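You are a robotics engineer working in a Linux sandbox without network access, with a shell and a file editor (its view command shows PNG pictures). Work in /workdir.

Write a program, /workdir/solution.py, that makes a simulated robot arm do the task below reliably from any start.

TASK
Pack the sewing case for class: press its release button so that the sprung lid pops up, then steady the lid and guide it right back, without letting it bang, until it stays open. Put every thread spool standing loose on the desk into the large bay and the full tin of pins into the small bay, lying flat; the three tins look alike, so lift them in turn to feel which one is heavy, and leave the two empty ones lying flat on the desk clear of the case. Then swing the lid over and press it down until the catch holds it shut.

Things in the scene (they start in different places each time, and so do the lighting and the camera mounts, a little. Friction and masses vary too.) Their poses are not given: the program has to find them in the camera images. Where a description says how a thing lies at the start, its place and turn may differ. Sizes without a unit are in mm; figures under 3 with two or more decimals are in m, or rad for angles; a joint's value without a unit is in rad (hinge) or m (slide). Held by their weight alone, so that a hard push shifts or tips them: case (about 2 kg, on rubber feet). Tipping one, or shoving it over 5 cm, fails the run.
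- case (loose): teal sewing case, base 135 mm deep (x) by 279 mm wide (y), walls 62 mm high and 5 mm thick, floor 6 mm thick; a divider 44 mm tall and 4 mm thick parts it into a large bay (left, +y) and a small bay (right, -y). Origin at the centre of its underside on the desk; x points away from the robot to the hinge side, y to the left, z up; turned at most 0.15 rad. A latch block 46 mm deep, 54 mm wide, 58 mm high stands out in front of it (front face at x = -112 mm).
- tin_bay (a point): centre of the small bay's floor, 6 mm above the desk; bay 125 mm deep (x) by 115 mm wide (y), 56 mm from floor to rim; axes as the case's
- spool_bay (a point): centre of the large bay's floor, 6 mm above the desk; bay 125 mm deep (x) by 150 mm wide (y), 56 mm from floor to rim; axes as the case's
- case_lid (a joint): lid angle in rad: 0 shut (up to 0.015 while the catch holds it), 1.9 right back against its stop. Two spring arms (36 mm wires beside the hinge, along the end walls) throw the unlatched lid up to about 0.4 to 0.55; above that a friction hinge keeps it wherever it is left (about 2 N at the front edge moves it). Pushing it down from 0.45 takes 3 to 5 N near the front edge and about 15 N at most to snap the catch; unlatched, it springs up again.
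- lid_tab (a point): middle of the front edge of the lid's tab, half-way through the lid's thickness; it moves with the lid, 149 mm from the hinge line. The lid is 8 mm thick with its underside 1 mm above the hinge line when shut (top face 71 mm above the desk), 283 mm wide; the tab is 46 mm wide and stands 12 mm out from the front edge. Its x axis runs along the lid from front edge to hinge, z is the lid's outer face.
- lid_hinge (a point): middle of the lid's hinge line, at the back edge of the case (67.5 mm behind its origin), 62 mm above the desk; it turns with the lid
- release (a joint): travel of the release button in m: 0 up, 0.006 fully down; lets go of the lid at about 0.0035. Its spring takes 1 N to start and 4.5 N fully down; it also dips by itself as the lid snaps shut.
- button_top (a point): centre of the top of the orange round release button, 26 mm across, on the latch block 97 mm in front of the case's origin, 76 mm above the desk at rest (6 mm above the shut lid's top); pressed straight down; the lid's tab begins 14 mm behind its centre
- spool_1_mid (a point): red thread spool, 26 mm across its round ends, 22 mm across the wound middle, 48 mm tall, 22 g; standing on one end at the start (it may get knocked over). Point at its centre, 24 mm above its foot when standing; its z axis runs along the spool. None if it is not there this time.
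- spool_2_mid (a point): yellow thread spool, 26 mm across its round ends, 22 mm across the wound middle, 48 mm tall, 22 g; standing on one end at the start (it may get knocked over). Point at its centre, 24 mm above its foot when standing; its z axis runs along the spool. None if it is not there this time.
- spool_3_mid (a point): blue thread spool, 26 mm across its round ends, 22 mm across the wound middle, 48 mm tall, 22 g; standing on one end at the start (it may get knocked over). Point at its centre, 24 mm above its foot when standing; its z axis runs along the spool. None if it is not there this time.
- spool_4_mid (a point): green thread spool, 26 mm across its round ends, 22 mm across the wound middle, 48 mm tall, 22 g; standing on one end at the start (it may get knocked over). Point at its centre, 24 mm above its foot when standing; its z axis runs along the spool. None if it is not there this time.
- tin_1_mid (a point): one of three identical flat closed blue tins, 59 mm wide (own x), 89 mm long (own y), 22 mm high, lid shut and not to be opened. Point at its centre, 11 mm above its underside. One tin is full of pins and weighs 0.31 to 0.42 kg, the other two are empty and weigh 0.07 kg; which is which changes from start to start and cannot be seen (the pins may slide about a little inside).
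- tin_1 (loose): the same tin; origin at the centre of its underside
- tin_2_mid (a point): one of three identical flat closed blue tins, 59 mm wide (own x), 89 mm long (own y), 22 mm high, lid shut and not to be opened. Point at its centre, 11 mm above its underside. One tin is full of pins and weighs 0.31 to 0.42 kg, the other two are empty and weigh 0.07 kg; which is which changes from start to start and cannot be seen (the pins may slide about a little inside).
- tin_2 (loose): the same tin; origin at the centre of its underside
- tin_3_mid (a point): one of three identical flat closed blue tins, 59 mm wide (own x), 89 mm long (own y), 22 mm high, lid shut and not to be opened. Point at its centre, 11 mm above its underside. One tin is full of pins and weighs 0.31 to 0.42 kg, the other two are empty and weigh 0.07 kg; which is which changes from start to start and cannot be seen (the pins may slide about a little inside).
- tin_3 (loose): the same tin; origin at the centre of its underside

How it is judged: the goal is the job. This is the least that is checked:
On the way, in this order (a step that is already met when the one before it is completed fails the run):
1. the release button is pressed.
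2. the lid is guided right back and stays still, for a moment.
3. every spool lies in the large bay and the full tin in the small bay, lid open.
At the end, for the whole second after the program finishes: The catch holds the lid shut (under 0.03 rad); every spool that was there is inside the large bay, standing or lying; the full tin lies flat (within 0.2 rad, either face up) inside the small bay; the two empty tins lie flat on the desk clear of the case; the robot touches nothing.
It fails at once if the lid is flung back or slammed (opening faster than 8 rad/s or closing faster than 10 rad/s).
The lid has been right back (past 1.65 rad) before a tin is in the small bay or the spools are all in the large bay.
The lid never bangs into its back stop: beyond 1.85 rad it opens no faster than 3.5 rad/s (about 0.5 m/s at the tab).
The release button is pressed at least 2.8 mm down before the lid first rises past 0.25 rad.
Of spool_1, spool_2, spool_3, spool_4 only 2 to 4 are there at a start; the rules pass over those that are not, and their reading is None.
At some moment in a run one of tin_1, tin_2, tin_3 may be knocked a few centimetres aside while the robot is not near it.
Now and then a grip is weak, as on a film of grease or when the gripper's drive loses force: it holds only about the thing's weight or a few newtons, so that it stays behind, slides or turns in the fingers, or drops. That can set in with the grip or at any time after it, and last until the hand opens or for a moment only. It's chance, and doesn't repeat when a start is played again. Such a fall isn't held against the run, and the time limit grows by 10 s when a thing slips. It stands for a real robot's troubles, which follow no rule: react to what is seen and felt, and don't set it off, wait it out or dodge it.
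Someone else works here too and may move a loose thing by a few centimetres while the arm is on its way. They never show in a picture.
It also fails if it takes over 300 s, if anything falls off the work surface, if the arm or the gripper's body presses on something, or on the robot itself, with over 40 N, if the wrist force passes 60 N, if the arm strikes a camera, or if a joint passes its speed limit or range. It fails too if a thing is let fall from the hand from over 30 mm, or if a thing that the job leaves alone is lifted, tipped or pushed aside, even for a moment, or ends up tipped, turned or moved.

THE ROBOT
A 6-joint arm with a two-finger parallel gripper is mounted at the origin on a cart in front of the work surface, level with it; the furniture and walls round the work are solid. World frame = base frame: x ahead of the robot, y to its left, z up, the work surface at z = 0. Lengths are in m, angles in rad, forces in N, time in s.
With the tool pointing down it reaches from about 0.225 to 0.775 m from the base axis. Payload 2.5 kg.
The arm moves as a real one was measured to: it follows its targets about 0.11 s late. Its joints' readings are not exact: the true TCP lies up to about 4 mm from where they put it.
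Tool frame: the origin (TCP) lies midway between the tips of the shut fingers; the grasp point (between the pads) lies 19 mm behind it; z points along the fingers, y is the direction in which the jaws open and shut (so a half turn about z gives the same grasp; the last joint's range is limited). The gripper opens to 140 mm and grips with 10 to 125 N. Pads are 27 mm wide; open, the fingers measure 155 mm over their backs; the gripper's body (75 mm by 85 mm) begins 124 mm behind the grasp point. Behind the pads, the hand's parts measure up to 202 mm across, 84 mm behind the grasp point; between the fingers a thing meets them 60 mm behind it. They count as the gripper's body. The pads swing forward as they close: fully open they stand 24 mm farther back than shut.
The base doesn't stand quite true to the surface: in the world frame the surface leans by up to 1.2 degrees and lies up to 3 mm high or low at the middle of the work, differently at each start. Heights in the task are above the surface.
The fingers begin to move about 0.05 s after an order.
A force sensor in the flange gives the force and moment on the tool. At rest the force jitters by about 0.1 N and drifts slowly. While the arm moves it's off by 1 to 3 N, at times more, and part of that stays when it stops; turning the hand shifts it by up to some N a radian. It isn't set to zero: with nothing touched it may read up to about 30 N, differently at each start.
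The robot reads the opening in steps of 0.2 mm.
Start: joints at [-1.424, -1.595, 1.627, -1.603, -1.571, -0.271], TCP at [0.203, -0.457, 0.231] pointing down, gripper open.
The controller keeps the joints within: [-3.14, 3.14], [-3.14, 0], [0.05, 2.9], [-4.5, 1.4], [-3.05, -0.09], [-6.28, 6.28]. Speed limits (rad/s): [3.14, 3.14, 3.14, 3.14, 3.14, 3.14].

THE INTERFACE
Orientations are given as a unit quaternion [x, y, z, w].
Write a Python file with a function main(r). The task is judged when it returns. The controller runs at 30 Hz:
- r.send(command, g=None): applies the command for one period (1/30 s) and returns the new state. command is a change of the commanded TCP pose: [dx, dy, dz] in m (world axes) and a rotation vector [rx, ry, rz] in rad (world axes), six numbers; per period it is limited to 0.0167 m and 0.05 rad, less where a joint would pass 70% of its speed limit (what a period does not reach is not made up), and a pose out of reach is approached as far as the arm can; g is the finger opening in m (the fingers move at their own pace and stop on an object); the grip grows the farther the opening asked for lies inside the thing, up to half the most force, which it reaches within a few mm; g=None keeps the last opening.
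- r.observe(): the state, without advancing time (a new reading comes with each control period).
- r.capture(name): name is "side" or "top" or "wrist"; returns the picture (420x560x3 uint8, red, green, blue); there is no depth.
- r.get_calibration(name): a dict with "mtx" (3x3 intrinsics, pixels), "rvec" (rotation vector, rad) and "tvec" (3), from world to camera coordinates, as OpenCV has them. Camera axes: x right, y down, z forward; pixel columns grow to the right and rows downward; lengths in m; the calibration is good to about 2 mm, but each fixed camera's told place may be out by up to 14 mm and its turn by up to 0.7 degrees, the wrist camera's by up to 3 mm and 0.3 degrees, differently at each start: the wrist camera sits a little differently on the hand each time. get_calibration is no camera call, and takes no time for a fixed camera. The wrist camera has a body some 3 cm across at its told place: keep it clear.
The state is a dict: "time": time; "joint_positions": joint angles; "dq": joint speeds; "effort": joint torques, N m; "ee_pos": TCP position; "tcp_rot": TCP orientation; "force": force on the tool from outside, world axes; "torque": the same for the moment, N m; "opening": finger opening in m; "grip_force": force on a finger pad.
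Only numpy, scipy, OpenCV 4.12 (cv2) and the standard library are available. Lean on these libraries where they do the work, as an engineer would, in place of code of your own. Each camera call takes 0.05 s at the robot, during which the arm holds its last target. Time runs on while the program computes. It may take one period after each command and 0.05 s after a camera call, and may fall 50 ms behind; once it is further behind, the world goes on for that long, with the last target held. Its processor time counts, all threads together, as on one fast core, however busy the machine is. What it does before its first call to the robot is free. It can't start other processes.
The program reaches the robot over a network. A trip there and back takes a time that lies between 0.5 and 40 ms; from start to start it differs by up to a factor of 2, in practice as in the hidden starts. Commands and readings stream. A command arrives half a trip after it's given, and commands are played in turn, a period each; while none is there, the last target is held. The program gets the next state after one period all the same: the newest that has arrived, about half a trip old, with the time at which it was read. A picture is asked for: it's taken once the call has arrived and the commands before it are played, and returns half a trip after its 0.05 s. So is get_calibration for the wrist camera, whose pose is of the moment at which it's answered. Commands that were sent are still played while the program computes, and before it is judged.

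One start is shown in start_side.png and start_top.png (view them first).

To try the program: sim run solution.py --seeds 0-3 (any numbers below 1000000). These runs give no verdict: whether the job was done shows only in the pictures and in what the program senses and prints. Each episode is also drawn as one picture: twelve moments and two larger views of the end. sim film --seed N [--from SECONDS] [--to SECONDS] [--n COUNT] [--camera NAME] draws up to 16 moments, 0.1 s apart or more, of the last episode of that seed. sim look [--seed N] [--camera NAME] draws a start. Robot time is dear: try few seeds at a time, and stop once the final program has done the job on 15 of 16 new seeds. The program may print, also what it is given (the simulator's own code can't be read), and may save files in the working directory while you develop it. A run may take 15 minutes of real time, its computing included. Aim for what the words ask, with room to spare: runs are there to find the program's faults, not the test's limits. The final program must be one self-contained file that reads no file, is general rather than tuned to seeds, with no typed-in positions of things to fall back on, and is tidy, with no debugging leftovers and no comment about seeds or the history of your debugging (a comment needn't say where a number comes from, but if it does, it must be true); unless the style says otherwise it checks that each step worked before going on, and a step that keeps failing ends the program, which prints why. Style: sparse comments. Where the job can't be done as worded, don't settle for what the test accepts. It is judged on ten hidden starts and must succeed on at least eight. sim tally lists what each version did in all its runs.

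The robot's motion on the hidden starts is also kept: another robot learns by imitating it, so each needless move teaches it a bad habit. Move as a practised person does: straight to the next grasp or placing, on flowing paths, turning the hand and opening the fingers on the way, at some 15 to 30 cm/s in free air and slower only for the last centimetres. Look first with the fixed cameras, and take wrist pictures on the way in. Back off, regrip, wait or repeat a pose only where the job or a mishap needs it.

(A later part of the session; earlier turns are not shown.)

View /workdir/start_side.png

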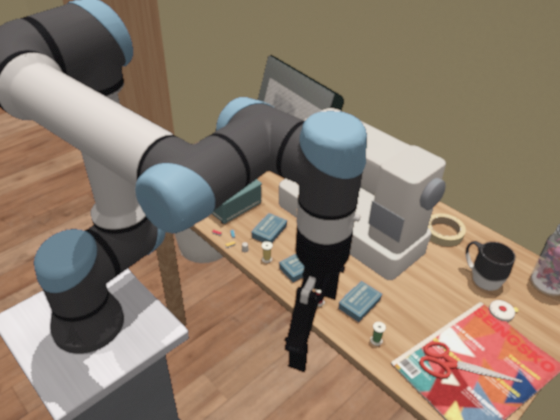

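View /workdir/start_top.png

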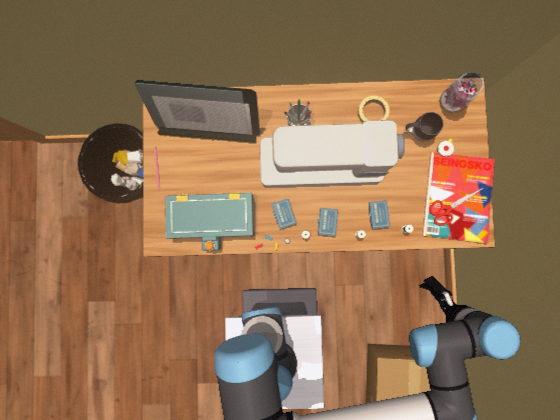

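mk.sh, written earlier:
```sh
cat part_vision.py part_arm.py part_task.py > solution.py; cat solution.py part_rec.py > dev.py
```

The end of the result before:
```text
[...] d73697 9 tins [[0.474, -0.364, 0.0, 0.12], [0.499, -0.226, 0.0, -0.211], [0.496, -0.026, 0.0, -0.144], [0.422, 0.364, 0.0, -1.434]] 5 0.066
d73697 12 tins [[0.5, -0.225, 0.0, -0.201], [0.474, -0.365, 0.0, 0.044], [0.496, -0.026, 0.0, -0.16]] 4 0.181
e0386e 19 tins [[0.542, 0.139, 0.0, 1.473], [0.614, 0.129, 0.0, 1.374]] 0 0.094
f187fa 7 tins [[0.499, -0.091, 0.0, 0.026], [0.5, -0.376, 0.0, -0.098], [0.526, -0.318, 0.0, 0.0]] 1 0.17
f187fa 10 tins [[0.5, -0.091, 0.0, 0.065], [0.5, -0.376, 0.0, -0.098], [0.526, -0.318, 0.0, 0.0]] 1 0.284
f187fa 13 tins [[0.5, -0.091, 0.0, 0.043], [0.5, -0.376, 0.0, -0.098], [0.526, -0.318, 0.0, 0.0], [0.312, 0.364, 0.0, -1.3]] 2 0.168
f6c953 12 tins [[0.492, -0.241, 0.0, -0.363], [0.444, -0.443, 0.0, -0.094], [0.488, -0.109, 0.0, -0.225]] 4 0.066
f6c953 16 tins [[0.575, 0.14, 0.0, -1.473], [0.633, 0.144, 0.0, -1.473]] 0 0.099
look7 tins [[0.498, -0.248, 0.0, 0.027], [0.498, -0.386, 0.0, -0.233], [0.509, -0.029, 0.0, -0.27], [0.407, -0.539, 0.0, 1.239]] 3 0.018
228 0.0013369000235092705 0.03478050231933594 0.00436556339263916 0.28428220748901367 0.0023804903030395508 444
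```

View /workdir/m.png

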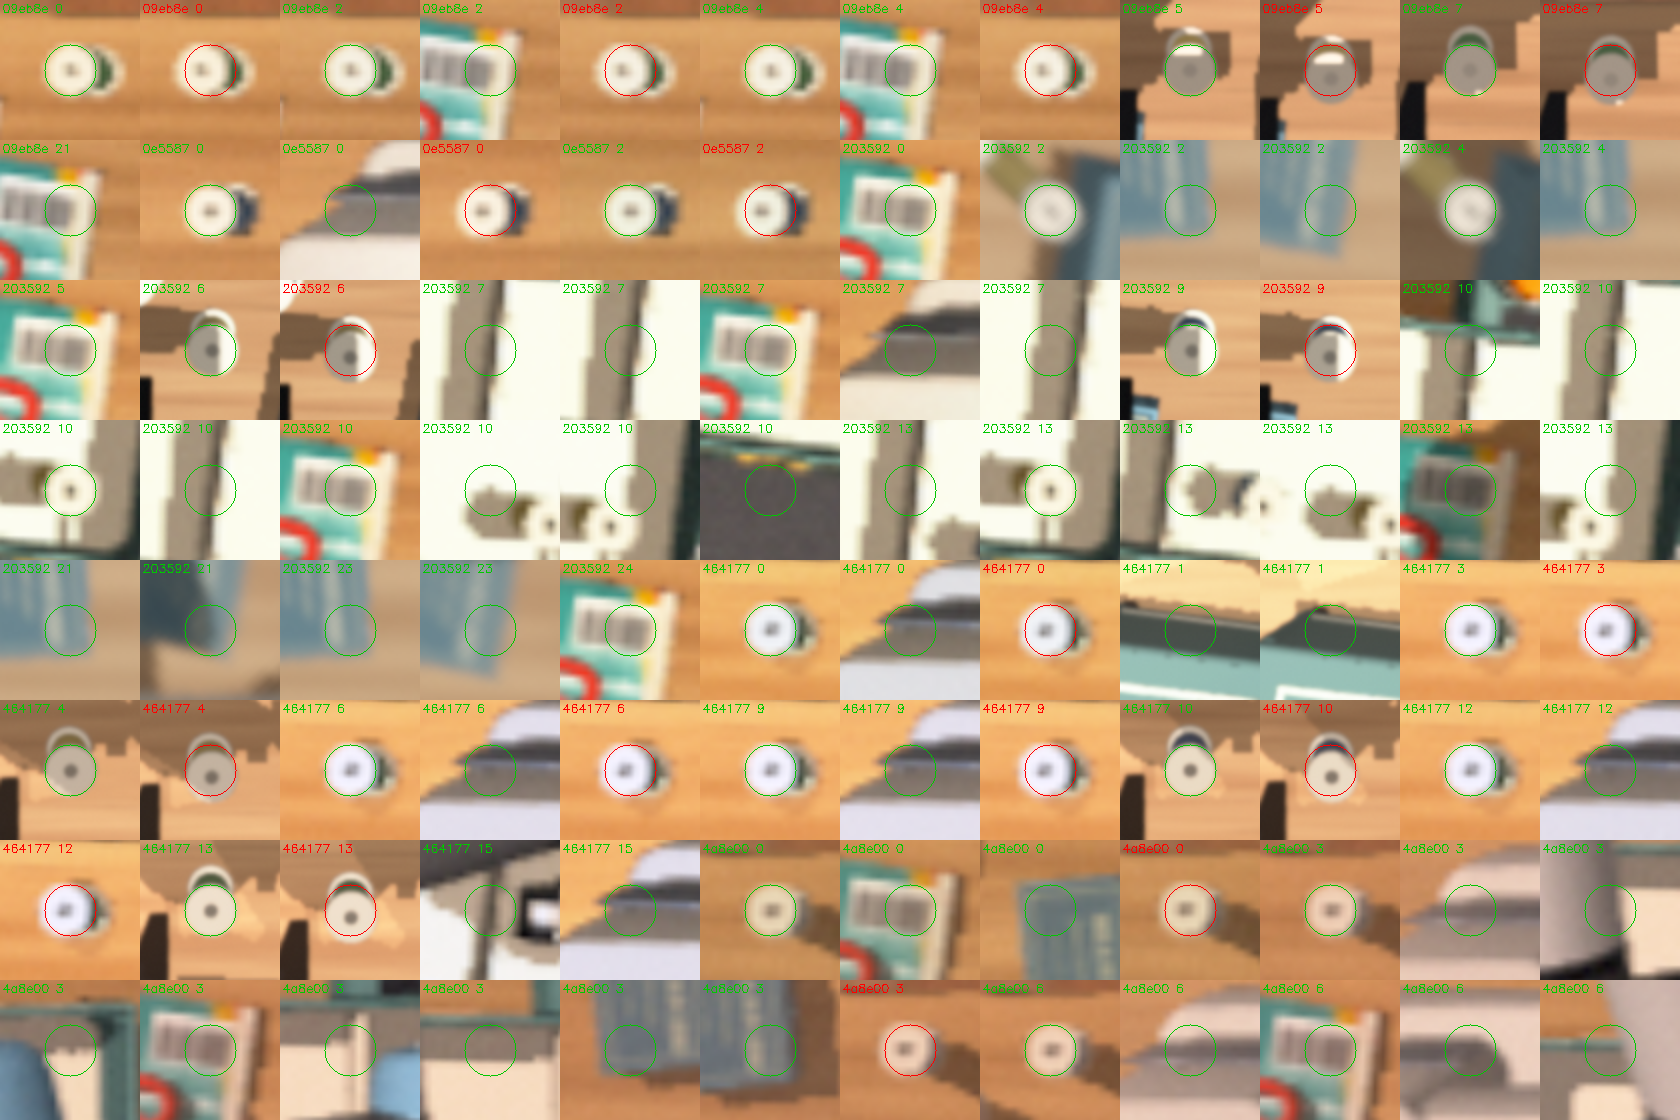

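```bash
cd /workdir; cat part_vision.py
```

```bash
cd /workdir; cat part_arm.py; cat mk.sh; cat a13.py a14.py a6.py
```

```bash
cd /workdir; cat part_task.py
```

```text
"""Pack the sewing case: open it, stow the spools and the full tin, and shut it."""
import itertools
from collections import deque, namedtuple

import cv2
import numpy as np
from scipy.optimize import least_squares, linear_sum_assignment
from scipy.spatial.transform import Rotation

DT = 1 / 30
UP = np.array([0.0, 0.0, 1.0])
REACH = (0.225, 0.775)
PAD_HALF, FINGER_THICKNESS = 0.0135, 0.009

# The case in its own frame, the lid in the hinge's.
RIM, FLOOR = 0.062, 0.006
HINGE = np.array([0.0675, 0.0, RIM])
BUTTON = np.array([-0.097, 0.0, 0.076])
BUTTON_TRAVEL = 0.006
LID_UNDER, LID_OVER, LID_RADIUS, TAB_RADIUS = 0.001, 0.009, 0.137, 0.149
LID_STOP = 1.9
LID_COLOUR = np.array([0.8, 1.0, 0.95])
LID_HOLD_Y = -0.05  # beside the tab, clear of the striker under it
Bay = namedtuple("Bay", "centre half")
SPOOL_BAY = Bay(np.array([0.0, 0.0595]), np.array([0.0625, 0.075]))
TIN_BAY = Bay(np.array([0.0, -0.077]), np.array([0.0625, 0.0575]))

SPOOL_WIDTH, SPOOL_HEIGHT = 0.026, 0.048
# Lowest hue, highest hue and least saturation of red, yellow, green and blue thread.
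THREADS = ((335, 368, 0.3), (35, 70, 0.32), (78, 145, 0.18), (206, 245, 0.2))
TIN_LENGTH, TIN_WIDTH, TIN_HEIGHT = 0.089, 0.059, 0.022
EMPTY_WEIGHT, FULL_WEIGHT = 0.69, 3.04

Spool = namedtuple("Spool", "xy axis")  # axis is None for a standing one
Grasp = namedtuple("Grasp", "xy yaw width opening room")


class Failure(Exception):
    pass


# ---------------------------------------------------------------- geometry

def box(x, y, z):
    return np.array(list(itertools.product(x, y, z)))


def block(length, width, height):
    return box((-length / 2, length / 2), (-width / 2, width / 2), (0, height))


BASE_BOX = block(0.135, 0.279, RIM)
LATCH_BOX = box((-0.112, -0.05), (-0.027, 0.027), (0, 0.058))
LID_BOX = box((-LID_RADIUS, 0), (-0.1415, 0.1415), (LID_UNDER, LID_OVER))
TAB_BOX = box((-TAB_RADIUS, -0.12), (-0.023, 0.023), (LID_UNDER, LID_OVER))
TIN_BOX = block(TIN_LENGTH, TIN_WIDTH, TIN_HEIGHT)


def turn(yaw):
    c, s = np.cos(yaw), np.sin(yaw)
    return np.array([[c, -s, 0], [s, c, 0], [0, 0, 1]])


def wrap_half(angle):
    return (angle + np.pi / 2) % np.pi - np.pi / 2


def apart(a, b):
    return np.hypot(a[0] - b[0], a[1] - b[1])


def to_world(pose, points):
    """pose is x, y, z, yaw."""
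    return np.asarray(points) @ turn(pose[3]).T + pose[:3]


def to_local(pose, points):
    return (np.asarray(points)[..., :2] - pose[:2]) @ turn(pose[3])[:2, :2]


def on_lid(points, angle):
    c, s = np.cos(angle), np.sin(angle)
    return np.asarray(points) @ np.array([[c, 0, -s], [0, 1, 0], [s, 0, c]]) + HINGE


def case_parts(pose, lid):
    return [to_world(pose, p) for p in (BASE_BOX, LATCH_BOX, on_lid(LID_BOX, lid), on_lid(TAB_BOX, lid))]


def tin_parts(pose):
    return [to_world(pose, TIN_BOX)]


def in_bay(bay, local, margin=0.0):
    return np.all(np.abs(local - bay.centre) < bay.half + margin, axis=-1)


def outline(centre, half):
    """Points all along the sides of a rectangle."""
    t = np.linspace(-1, 1, int(max(half) / 0.002) + 3)
    one = np.ones_like(t)
    return np.vstack([np.c_[t, one], np.c_[t, -one], np.c_[one, t], np.c_[-one, t]]) * half + centre


def round_corner(points, frame, corner):
    """The path, led through a corner wherever it would cross the corner's y at a greater x."""
    path = [points[0]]
    for a, b in zip(points, points[1:]):
        (x0, y0), (x1, y1) = to_local(frame, [a, b]) - corner
        if y0 * y1 < 0 and x0 + y0 / (y0 - y1) * (x1 - x0) > 0:
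            via = to_world(frame, (*corner, 0))
            via[2] = a[2] + (b[2] - a[2]) * apart(a, via) / (apart(a, via) + apart(via, b))
            path.append(via)
        path.append(b)
    return path


def clearance(points, xy, yaw, half):
    """Distance from a rectangle to the nearest of the points; negative if one is inside."""
    beyond = np.abs(to_local(np.r_[xy, 0, yaw], points)) - half
    return np.min(np.hypot(*np.maximum(beyond, 0).T) + np.minimum(beyond.max(1), 0), initial=1.0)


def outside(hulls, pixels):
    """Signed distance of pixels from the union of the convex hulls of point sets."""
    best = np.full(len(pixels), np.inf)
    for points in hulls:
        corners = points[cv2.convexHull(points.astype(np.float32), returnPoints=False).ravel()]
        sides = np.roll(corners, -1, 0) - corners
        normals = sides[:, ::-1] * (1, -1) / (np.hypot(*sides.T)[:, None] + 1e-9)
        best = np.minimum(best, (pixels @ normals.T - (normals * corners).sum(1)).max(1))
    return best


# ---------------------------------------------------------------- seeing

class View:
    """A picture with the pose of the camera that took it."""

    def __init__(self, image, mtx, rot, centre):
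        self.image, self.mtx, self.rot, self.centre = image, mtx, rot, centre

    def balance(self, gains):
        self.image = cv2.transform(self.image, np.diag(gains))

    def project(self, points):
        p = (points - self.centre) @ (self.mtx @ self.rot).T
        return p[..., :2] / p[..., 2:]

    def beyond(self, parts, pixels):
        """How many pixels each pixel lies outside the parts' silhouette."""
        return outside([self.project(part) for part in parts], pixels)

    def scale(self, point):
        """Metres per pixel at a point."""
        return self.rot[2] @ (point - self.centre) / self.mtx[0, 0]


class Plan:
    """A view redrawn as a map of the level plane at height z: rows run along x, columns along y."""

    def __init__(self, view, centre, half, z, step):
        self.corner, self.step = np.asarray(centre[:2]) - half, step
        cell = np.array([[0, step, self.corner[0]], [step, 0, self.corner[1]], [0, 0, z]])
        cell[:, 2] -= view.centre
        rows, cols = np.rint(np.ones(2) * half * 2 / step).astype(int)
        self.image = cv2.warpPerspective(view.image, view.mtx @ view.rot @ cell, (cols, rows),
                                         flags=cv2.INTER_LINEAR | cv2.WARP_INVERSE_MAP)

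    def points(self, mask):
        return self.corner + self.step * np.argwhere(mask)

    def sample(self, layer, xy):
        cells = ((xy - self.corner) / self.step)[:, ::-1]
        return cv2.remap(layer, cells[None].astype(np.float32), None, cv2.INTER_NEAREST)

    def colours(self, xy):
        return self.sample(self.image, xy)

    def rectangles(self, mask, least_area):
        """Centre, direction of the long side, length and width of each patch in a mask."""
        count, labels, stats, _ = cv2.connectedComponentsWithStats(mask.astype(np.uint8))
        for label in range(1, count):
            if stats[label, cv2.CC_STAT_AREA] * self.step ** 2 > least_area:
                points = self.points(labels == label)
                long = np.linalg.eigh(np.cov(points.T))[1][:, 1]
                yaw = wrap_half(np.arctan2(long[1], long[0]))
                yield (points.mean(0), yaw, *np.ptp(points @ turn(yaw)[:2, :2], axis=0))

    def around(self, xy, yaw, half):
        return self.colours(outline(0, np.asarray(half)) @ turn(yaw)[:2, :2].T + xy)


def channels(image):
    return cv2.split(image.astype(np.float32))


def hsv(image):
    return cv2.split(cv2.cvtColor(image.astype(np.float32), cv2.COLOR_RGB2HSV))


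def is_wood(image):
    r, g, b = channels(image)
    return (r - b > np.where(r > 235, 0.18, 0.22) * r) & (r > g) & (r < 1.8 * g) & (g > b) & (r > 40)


def is_cool(image):
    r, g, b = channels(image)
    return (g - r > 3) & (b > r - 4) & (g > 30)


def is_white(image):
    r, g, b = channels(image)
    blueness = b / (r + 1)
    desk = is_wood(image[::4, ::4])
    limit = 0.45 + 0.52 * np.median(blueness[::4, ::4][desk]) if desk.any() else 0.76
    return (blueness > limit) & (r > 0.87 * g) & (r > 0.78 * b) & (g > 65)


def threads(image):
    hue, saturation, value = hsv(image)
    desk = (hue > 20) & (hue < 36) & (saturation > 0.3)
    desk_hue = np.median(hue[desk]) if desk.any() else 30
    hue = np.where(hue < 20, hue + 360, hue)
    overexposed_wood = (value >= 235) & (hue <= 70) & ((hue <= 39) | (saturation <= 0.42))
    usable = (value > 35) & (hue > min(desk_hue, 31) + 6) & ~overexposed_wood
    return [usable & (hue > low) & (hue < high) & (saturation > least) for low, high, least in THREADS]


def morph(mask, operation, radius):
    kernel = cv2.getStructuringElement(cv2.MORPH_ELLIPSE, (2 * radius + 1,) * 2)
    return cv2.morphologyEx(mask.astype(np.uint8), operation, kernel) > 0


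def grown(mask, radius):
    return morph(mask, cv2.MORPH_DILATE, radius)


def opened(mask, radius):
    return morph(mask, cv2.MORPH_OPEN, radius)


def solid(mask, radius):
    filled = np.zeros(mask.shape, np.uint8)
    return cv2.drawContours(filled, contours(morph(mask, cv2.MORPH_CLOSE, radius)), -1, 1, -1)


def contours(mask):
    return cv2.findContours(mask.astype(np.uint8), cv2.RETR_EXTERNAL, cv2.CHAIN_APPROX_NONE)[0]


def edge_pixels(view, parts, search, others=()):
    """Pixels near the parts' silhouette at which something teal or blue borders on wood."""
    points = np.vstack(parts)
    reach = search / view.scale(points.mean(0))
    corners = view.project(points)
    low = np.maximum(corners.min(0) - reach - 5, 0).astype(int)
    high = np.maximum(corners.max(0) + reach + 5, 0).astype(int)
    image = view.image[low[1]:high[1], low[0]:high[0]]
    if min(image.shape[:2]) < 10:
        return np.empty((0, 2))
    wood = is_wood(image)
    edge = ~wood & grown(wood, 1) & grown(opened(is_cool(image), 1), 5) & ~grown(image[..., 1] < 24, 3)
    pixels = np.argwhere(edge)[:, ::-1] + low
    return pixels[(np.abs(view.beyond(parts, pixels)) < reach) & (view.beyond(others, pixels) > 4)]


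def best_shift(view, parts, search):
    """The level shift of the parts that makes them cover the most teal or blue and the least wood."""
    middle = np.vstack(parts).mean(0)
    cell, margin = 0.003 / view.scale(middle), int(search / 0.003)
    hulls = [view.project(part) / cell for part in parts]
    low = np.vstack(hulls).min(0)
    size = np.ptp(np.vstack(hulls), axis=0).astype(int) + 2
    model = np.zeros(size[::-1], np.float32)
    for points in hulls:
        cv2.fillConvexPoly(model, cv2.convexHull(np.rint(points - low).astype(np.int32)), 1)
    image = cv2.warpAffine(view.image, np.c_[np.eye(2) / cell, margin - low], tuple(size + 2 * margin))
    cover = cv2.matchTemplate(is_cool(image).astype(np.float32) - is_wood(image), model, cv2.TM_CCORR)
    per_metre = (view.project(middle + 0.01 * np.eye(3)[:2]) - view.project(middle)).T / 0.01
    return np.linalg.solve(per_metre, (np.array(cv2.minMaxLoc(cover)[3]) - margin) * cell)


def fit_outline(view, parts, guess, spread, search, others=()):
    """Fit the silhouette of parts(pose) to the picture, within search of the guess.

    Returns the pose and the length of outline, in metres, that agrees with it.
    """
    pose, scale = np.array(guess, float), view.scale(guess[:3])
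    if search:
        pose[:2] += best_shift(view, parts(pose), search)
    pixels = edge_pixels(view, parts(pose), 0.02, others)
    if len(pixels) < 20:
        return pose, 0.0
    sample = pixels[::len(pixels) // 160 + 1]

    def residual(x, softness):
        d = (view.beyond(parts(pose + x * spread), sample) + 0.5) / softness
        return np.r_[np.sign(d) * np.sqrt(np.log1p(d * d)), 0.7 * x]

    x = np.zeros(4)
    for softness in (0.005 / scale + 0.5, 0.8):
        x = least_squares(residual, x, args=(softness,), method="lm", xtol=1e-2, ftol=1e-3, max_nfev=60).x
    pose = pose + x * spread
    return pose, np.sum(np.abs(view.beyond(parts(pose), pixels) + 0.5) < 1.8) * scale


def find_lid_angle(view, case):
    angles = np.linspace(0, LID_STOP + 0.04, 40)
    pixels = edge_pixels(view, [np.vstack([part for a in angles[::6] for part in case_parts(case, a)])], 0.3)[::2]
    pixels = pixels[view.beyond(case_parts(case, 0)[:2], pixels) > -2]
    votes = [np.exp(-((view.beyond(case_parts(case, a), pixels) + 0.5) / 2) ** 2).sum() for a in angles]
    return min(angles[np.argmax(votes)], LID_STOP)


def find_shut_case(view, centre, half):
    plan = Plan(view, centre, half, RIM, 0.002)
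    for xy, yaw, length, width in plan.rectangles(opened(solid(is_cool(plan.image), 3), 16), 0.025):
        if abs(length - 0.283) < 0.04 and abs(width - 0.137) < 0.04:
            guess = np.r_[xy, 0, wrap_half(yaw - np.pi / 2)]
            return fit_outline(view, lambda p: case_parts(p, 0), guess, (0.02, 0.02, 1e-5, 0.1), 0.03)[0]
    return None


def white_balance(view, case):
    """Channel gains that give the shut lid its usual teal, whatever the colour of the light."""
    image = Plan(view, case, (0.05, 0.12), case[2] + RIM + LID_OVER, 0.003).image
    colour = np.median(image[is_cool(image) & (image[..., 1] > 60)], axis=0)
    gains = LID_COLOUR / colour
    return gains / gains[1]


def find_machine(view, centre, half):
    """The front left corner of the sewing machine's base, the largest white thing on the desk."""
    plan = Plan(view, centre, half, 0.05, 0.004)
    patch = max(contours(opened(is_white(plan.image), 10)), key=cv2.contourArea, default=None)
    if patch is None:
        raise Failure("the sewing machine is not in the top picture")
    return plan.corner + plan.step * np.array([patch[:, 0, 1].min(), patch[:, 0, 0].max()])


def find_flat_tins(view, centre, half, z):
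    """Poses of the tins that lie flat on the ground at height z, the likeliest first."""
    plan = Plan(view, centre, half, z + 0.7 * TIN_HEIGHT, 0.002)
    hue, saturation, value = hsv(plan.image)
    blue = (hue > 180) & (hue < 240) & (saturation > np.where(value > 190, 0.17, 0.08)) & (value > 38)
    # Glare can turn a tin grey, so a patch of the right size on bare desk also counts.
    dull = ~is_wood(plan.image) & (value > 42) & (saturation < 0.55)
    blue = opened(solid(opened(blue, 1), 3), 5)
    found = []
    for mask, least_bare in ((blue, 0), (opened(dull, 9), 0.55)):
        for xy, yaw, length, width in plan.rectangles(mask, 0.003):
            misfit = max(abs(length - TIN_LENGTH), abs(width - TIN_WIDTH))
            if misfit < 0.014:
                places = [(xy, yaw)]
            elif mask is blue and 0.05 < width and length < 0.25:
                places, misfit = split_tins(plan, blue, value < 38, xy, length / 2 + 0.02), 0.01
            else:
                continue
            for xy, yaw in places:
                bare = is_wood(plan.around(xy, yaw, (TIN_LENGTH / 2 + 0.01, TIN_WIDTH / 2 + 0.01))).mean()
                if bare >= least_bare and all(apart(xy, pose) > 0.04 for _, pose in found):
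                    found.append((misfit - 0.03 * bare, np.r_[xy, z, yaw]))
    return [pose for _, pose in sorted(found, key=lambda f: f[0])]


def split_tins(plan, blue, hidden, centre, half):
    """Centres and directions of tins that touch, found by fitting tin shapes into their common patch."""
    low = np.maximum((centre - half - plan.corner) / plan.step, 0).astype(int)
    window = tuple(slice(start, start + int(2 * half / plan.step)) for start in low)
    evidence = np.where(blue, 1, np.where(hidden, 0.4, 0))[window].astype(np.float32)
    cells = np.moveaxis(np.mgrid[-30:31, -30:31], 0, -1) * plan.step
    shapes = []
    for yaw in np.arange(-16, 16) * np.pi / 32:
        beyond = (np.abs(cells @ turn(yaw)[:2, :2]) - (TIN_LENGTH / 2, TIN_WIDTH / 2)).max(-1)
        inside, rim = beyond < -0.002, np.abs(beyond - 0.004) < 0.003
        shapes.append((yaw, inside, (inside / inside.sum() - 0.25 * rim / rim.sum()).astype(np.float32)))
    places = []
    while len(places) < 3:
        fits = [cv2.minMaxLoc(cv2.filter2D(evidence, -1, kernel, borderType=cv2.BORDER_CONSTANT))
                for _, _, kernel in shapes]
        best = np.argmax([fit[1] for fit in fits])
        (_, score, _, (col, row)), (yaw, inside, _) = fits[best], shapes[best]
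        if score < 0.76:
            break
        places.append((plan.corner + plan.step * (low + (row, col)), yaw))
        rows, cols = (np.argwhere(inside) - 30 + (row, col)).T
        evidence[np.clip(rows, 0, len(evidence) - 1), np.clip(cols, 0, evidence.shape[1] - 1)] = 0
    return places if len(places) > 1 else []


def find_standing_spools(view, centre, half, z):
    """Spools that stand on the desk at height z, known by their white top ends with a hole."""
    plan = Plan(view, centre, half, z + SPOOL_HEIGHT, 0.001)
    white = is_white(plan.image).astype(np.float32)
    green = cv2.GaussianBlur(plan.image[..., 1].astype(np.float32), (5, 5), 1)
    depth = cv2.blur(1 - green / (cv2.morphologyEx(green, cv2.MORPH_CLOSE, np.ones((11, 11))) + 1), (3, 3))
    holes = (depth > 0.03) & (depth == cv2.dilate(depth, np.ones((9, 9)))) & (cv2.blur(white, (15, 15)) > 0.75)
    angles = np.linspace(0, 2 * np.pi, 32)
    circle = np.c_[np.cos(angles), np.sin(angles)]
    found = []
    for xy in plan.points(holes)[np.argsort(-depth[holes])]:
        inner, outer, beyond = (xy + radius * circle for radius in (0.0065, 0.0095, 0.0175))
        face = plan.sample(green, outer)
        plain = np.abs(np.diff(face)).sum() < 1.8 * face.max() and face.min() > 0.4 * face.max()
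        round_white = plan.sample(white, np.r_[inner, outer]).mean() > 0.9 and plain
        if round_white and is_wood(plan.colours(beyond)).mean() > 0.3 and all(apart(xy, s.xy) > 0.02 for s in found):
            found.append(Spool(xy, None))
    return found


def find_spools_in_bay(view, case, bay, z):
    """Spools that stand on a bay's pale floor at height z, known by the strip of thread below their tops."""
    plan = Plan(view, to_world(case, np.r_[bay.centre, 0]), 0.085, z + SPOOL_HEIGHT, 0.001)
    found = []
    for mask in threads(plan.image):
        points = plan.points(opened(mask, 1))
        points = points[in_bay(bay, to_local(case, points))]
        if 40 < len(points) < 900 and points.std(0).max() < 0.013:
            middle = points.mean(0)
            lean = (view.centre[:2] - middle) * 0.93 * SPOOL_HEIGHT / (view.centre[2] - z - SPOOL_HEIGHT)
            towards = lean / np.linalg.norm(lean)
            foot = middle + towards * (np.percentile((points - middle) @ towards, 99) - 0.0095)
            found.append(Spool(foot - lean, None))
    return found


def find_lying_spools(view, centre, half, z):
    """Spools that lie on the ground at height z, known by their thread between pale ends."""
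    plan = Plan(view, centre, half, z + 0.6 * SPOOL_WIDTH, 0.0015)
    found = []
    for mask in threads(plan.image):
        for xy, yaw, length, width in plan.rectangles(opened(mask, 4), 4e-4):
            if 0.029 < length < 0.052 and 0.013 < width < 0.029 and length > 1.4 * width:
                rays = np.linspace(0.018, 0.029, 8)[:, None] * turn(yaw)[:2, 0]
                palest = [hsv(plan.colours(xy + side * rays))[1].min() for side in (1, -1)]
                if max(palest) < 0.4 and min(palest) < 0.27:
                    found.append(Spool(xy, yaw))
    return found


def find_obstacles(view, centre, z, known):
    """Points of whatever is neither desk, nor gripper, nor one of the known parts."""
    plan = Plan(view, centre, 0.11, z, 0.0025)
    points = plan.points(opened(~is_wood(plan.image) & (plan.image.max(2) > 50), 1))
    pixels = view.project(np.c_[points, np.full(len(points), z)])
    return points[view.beyond(known, pixels) * view.scale(np.r_[centre, z]) > 0.004]
```

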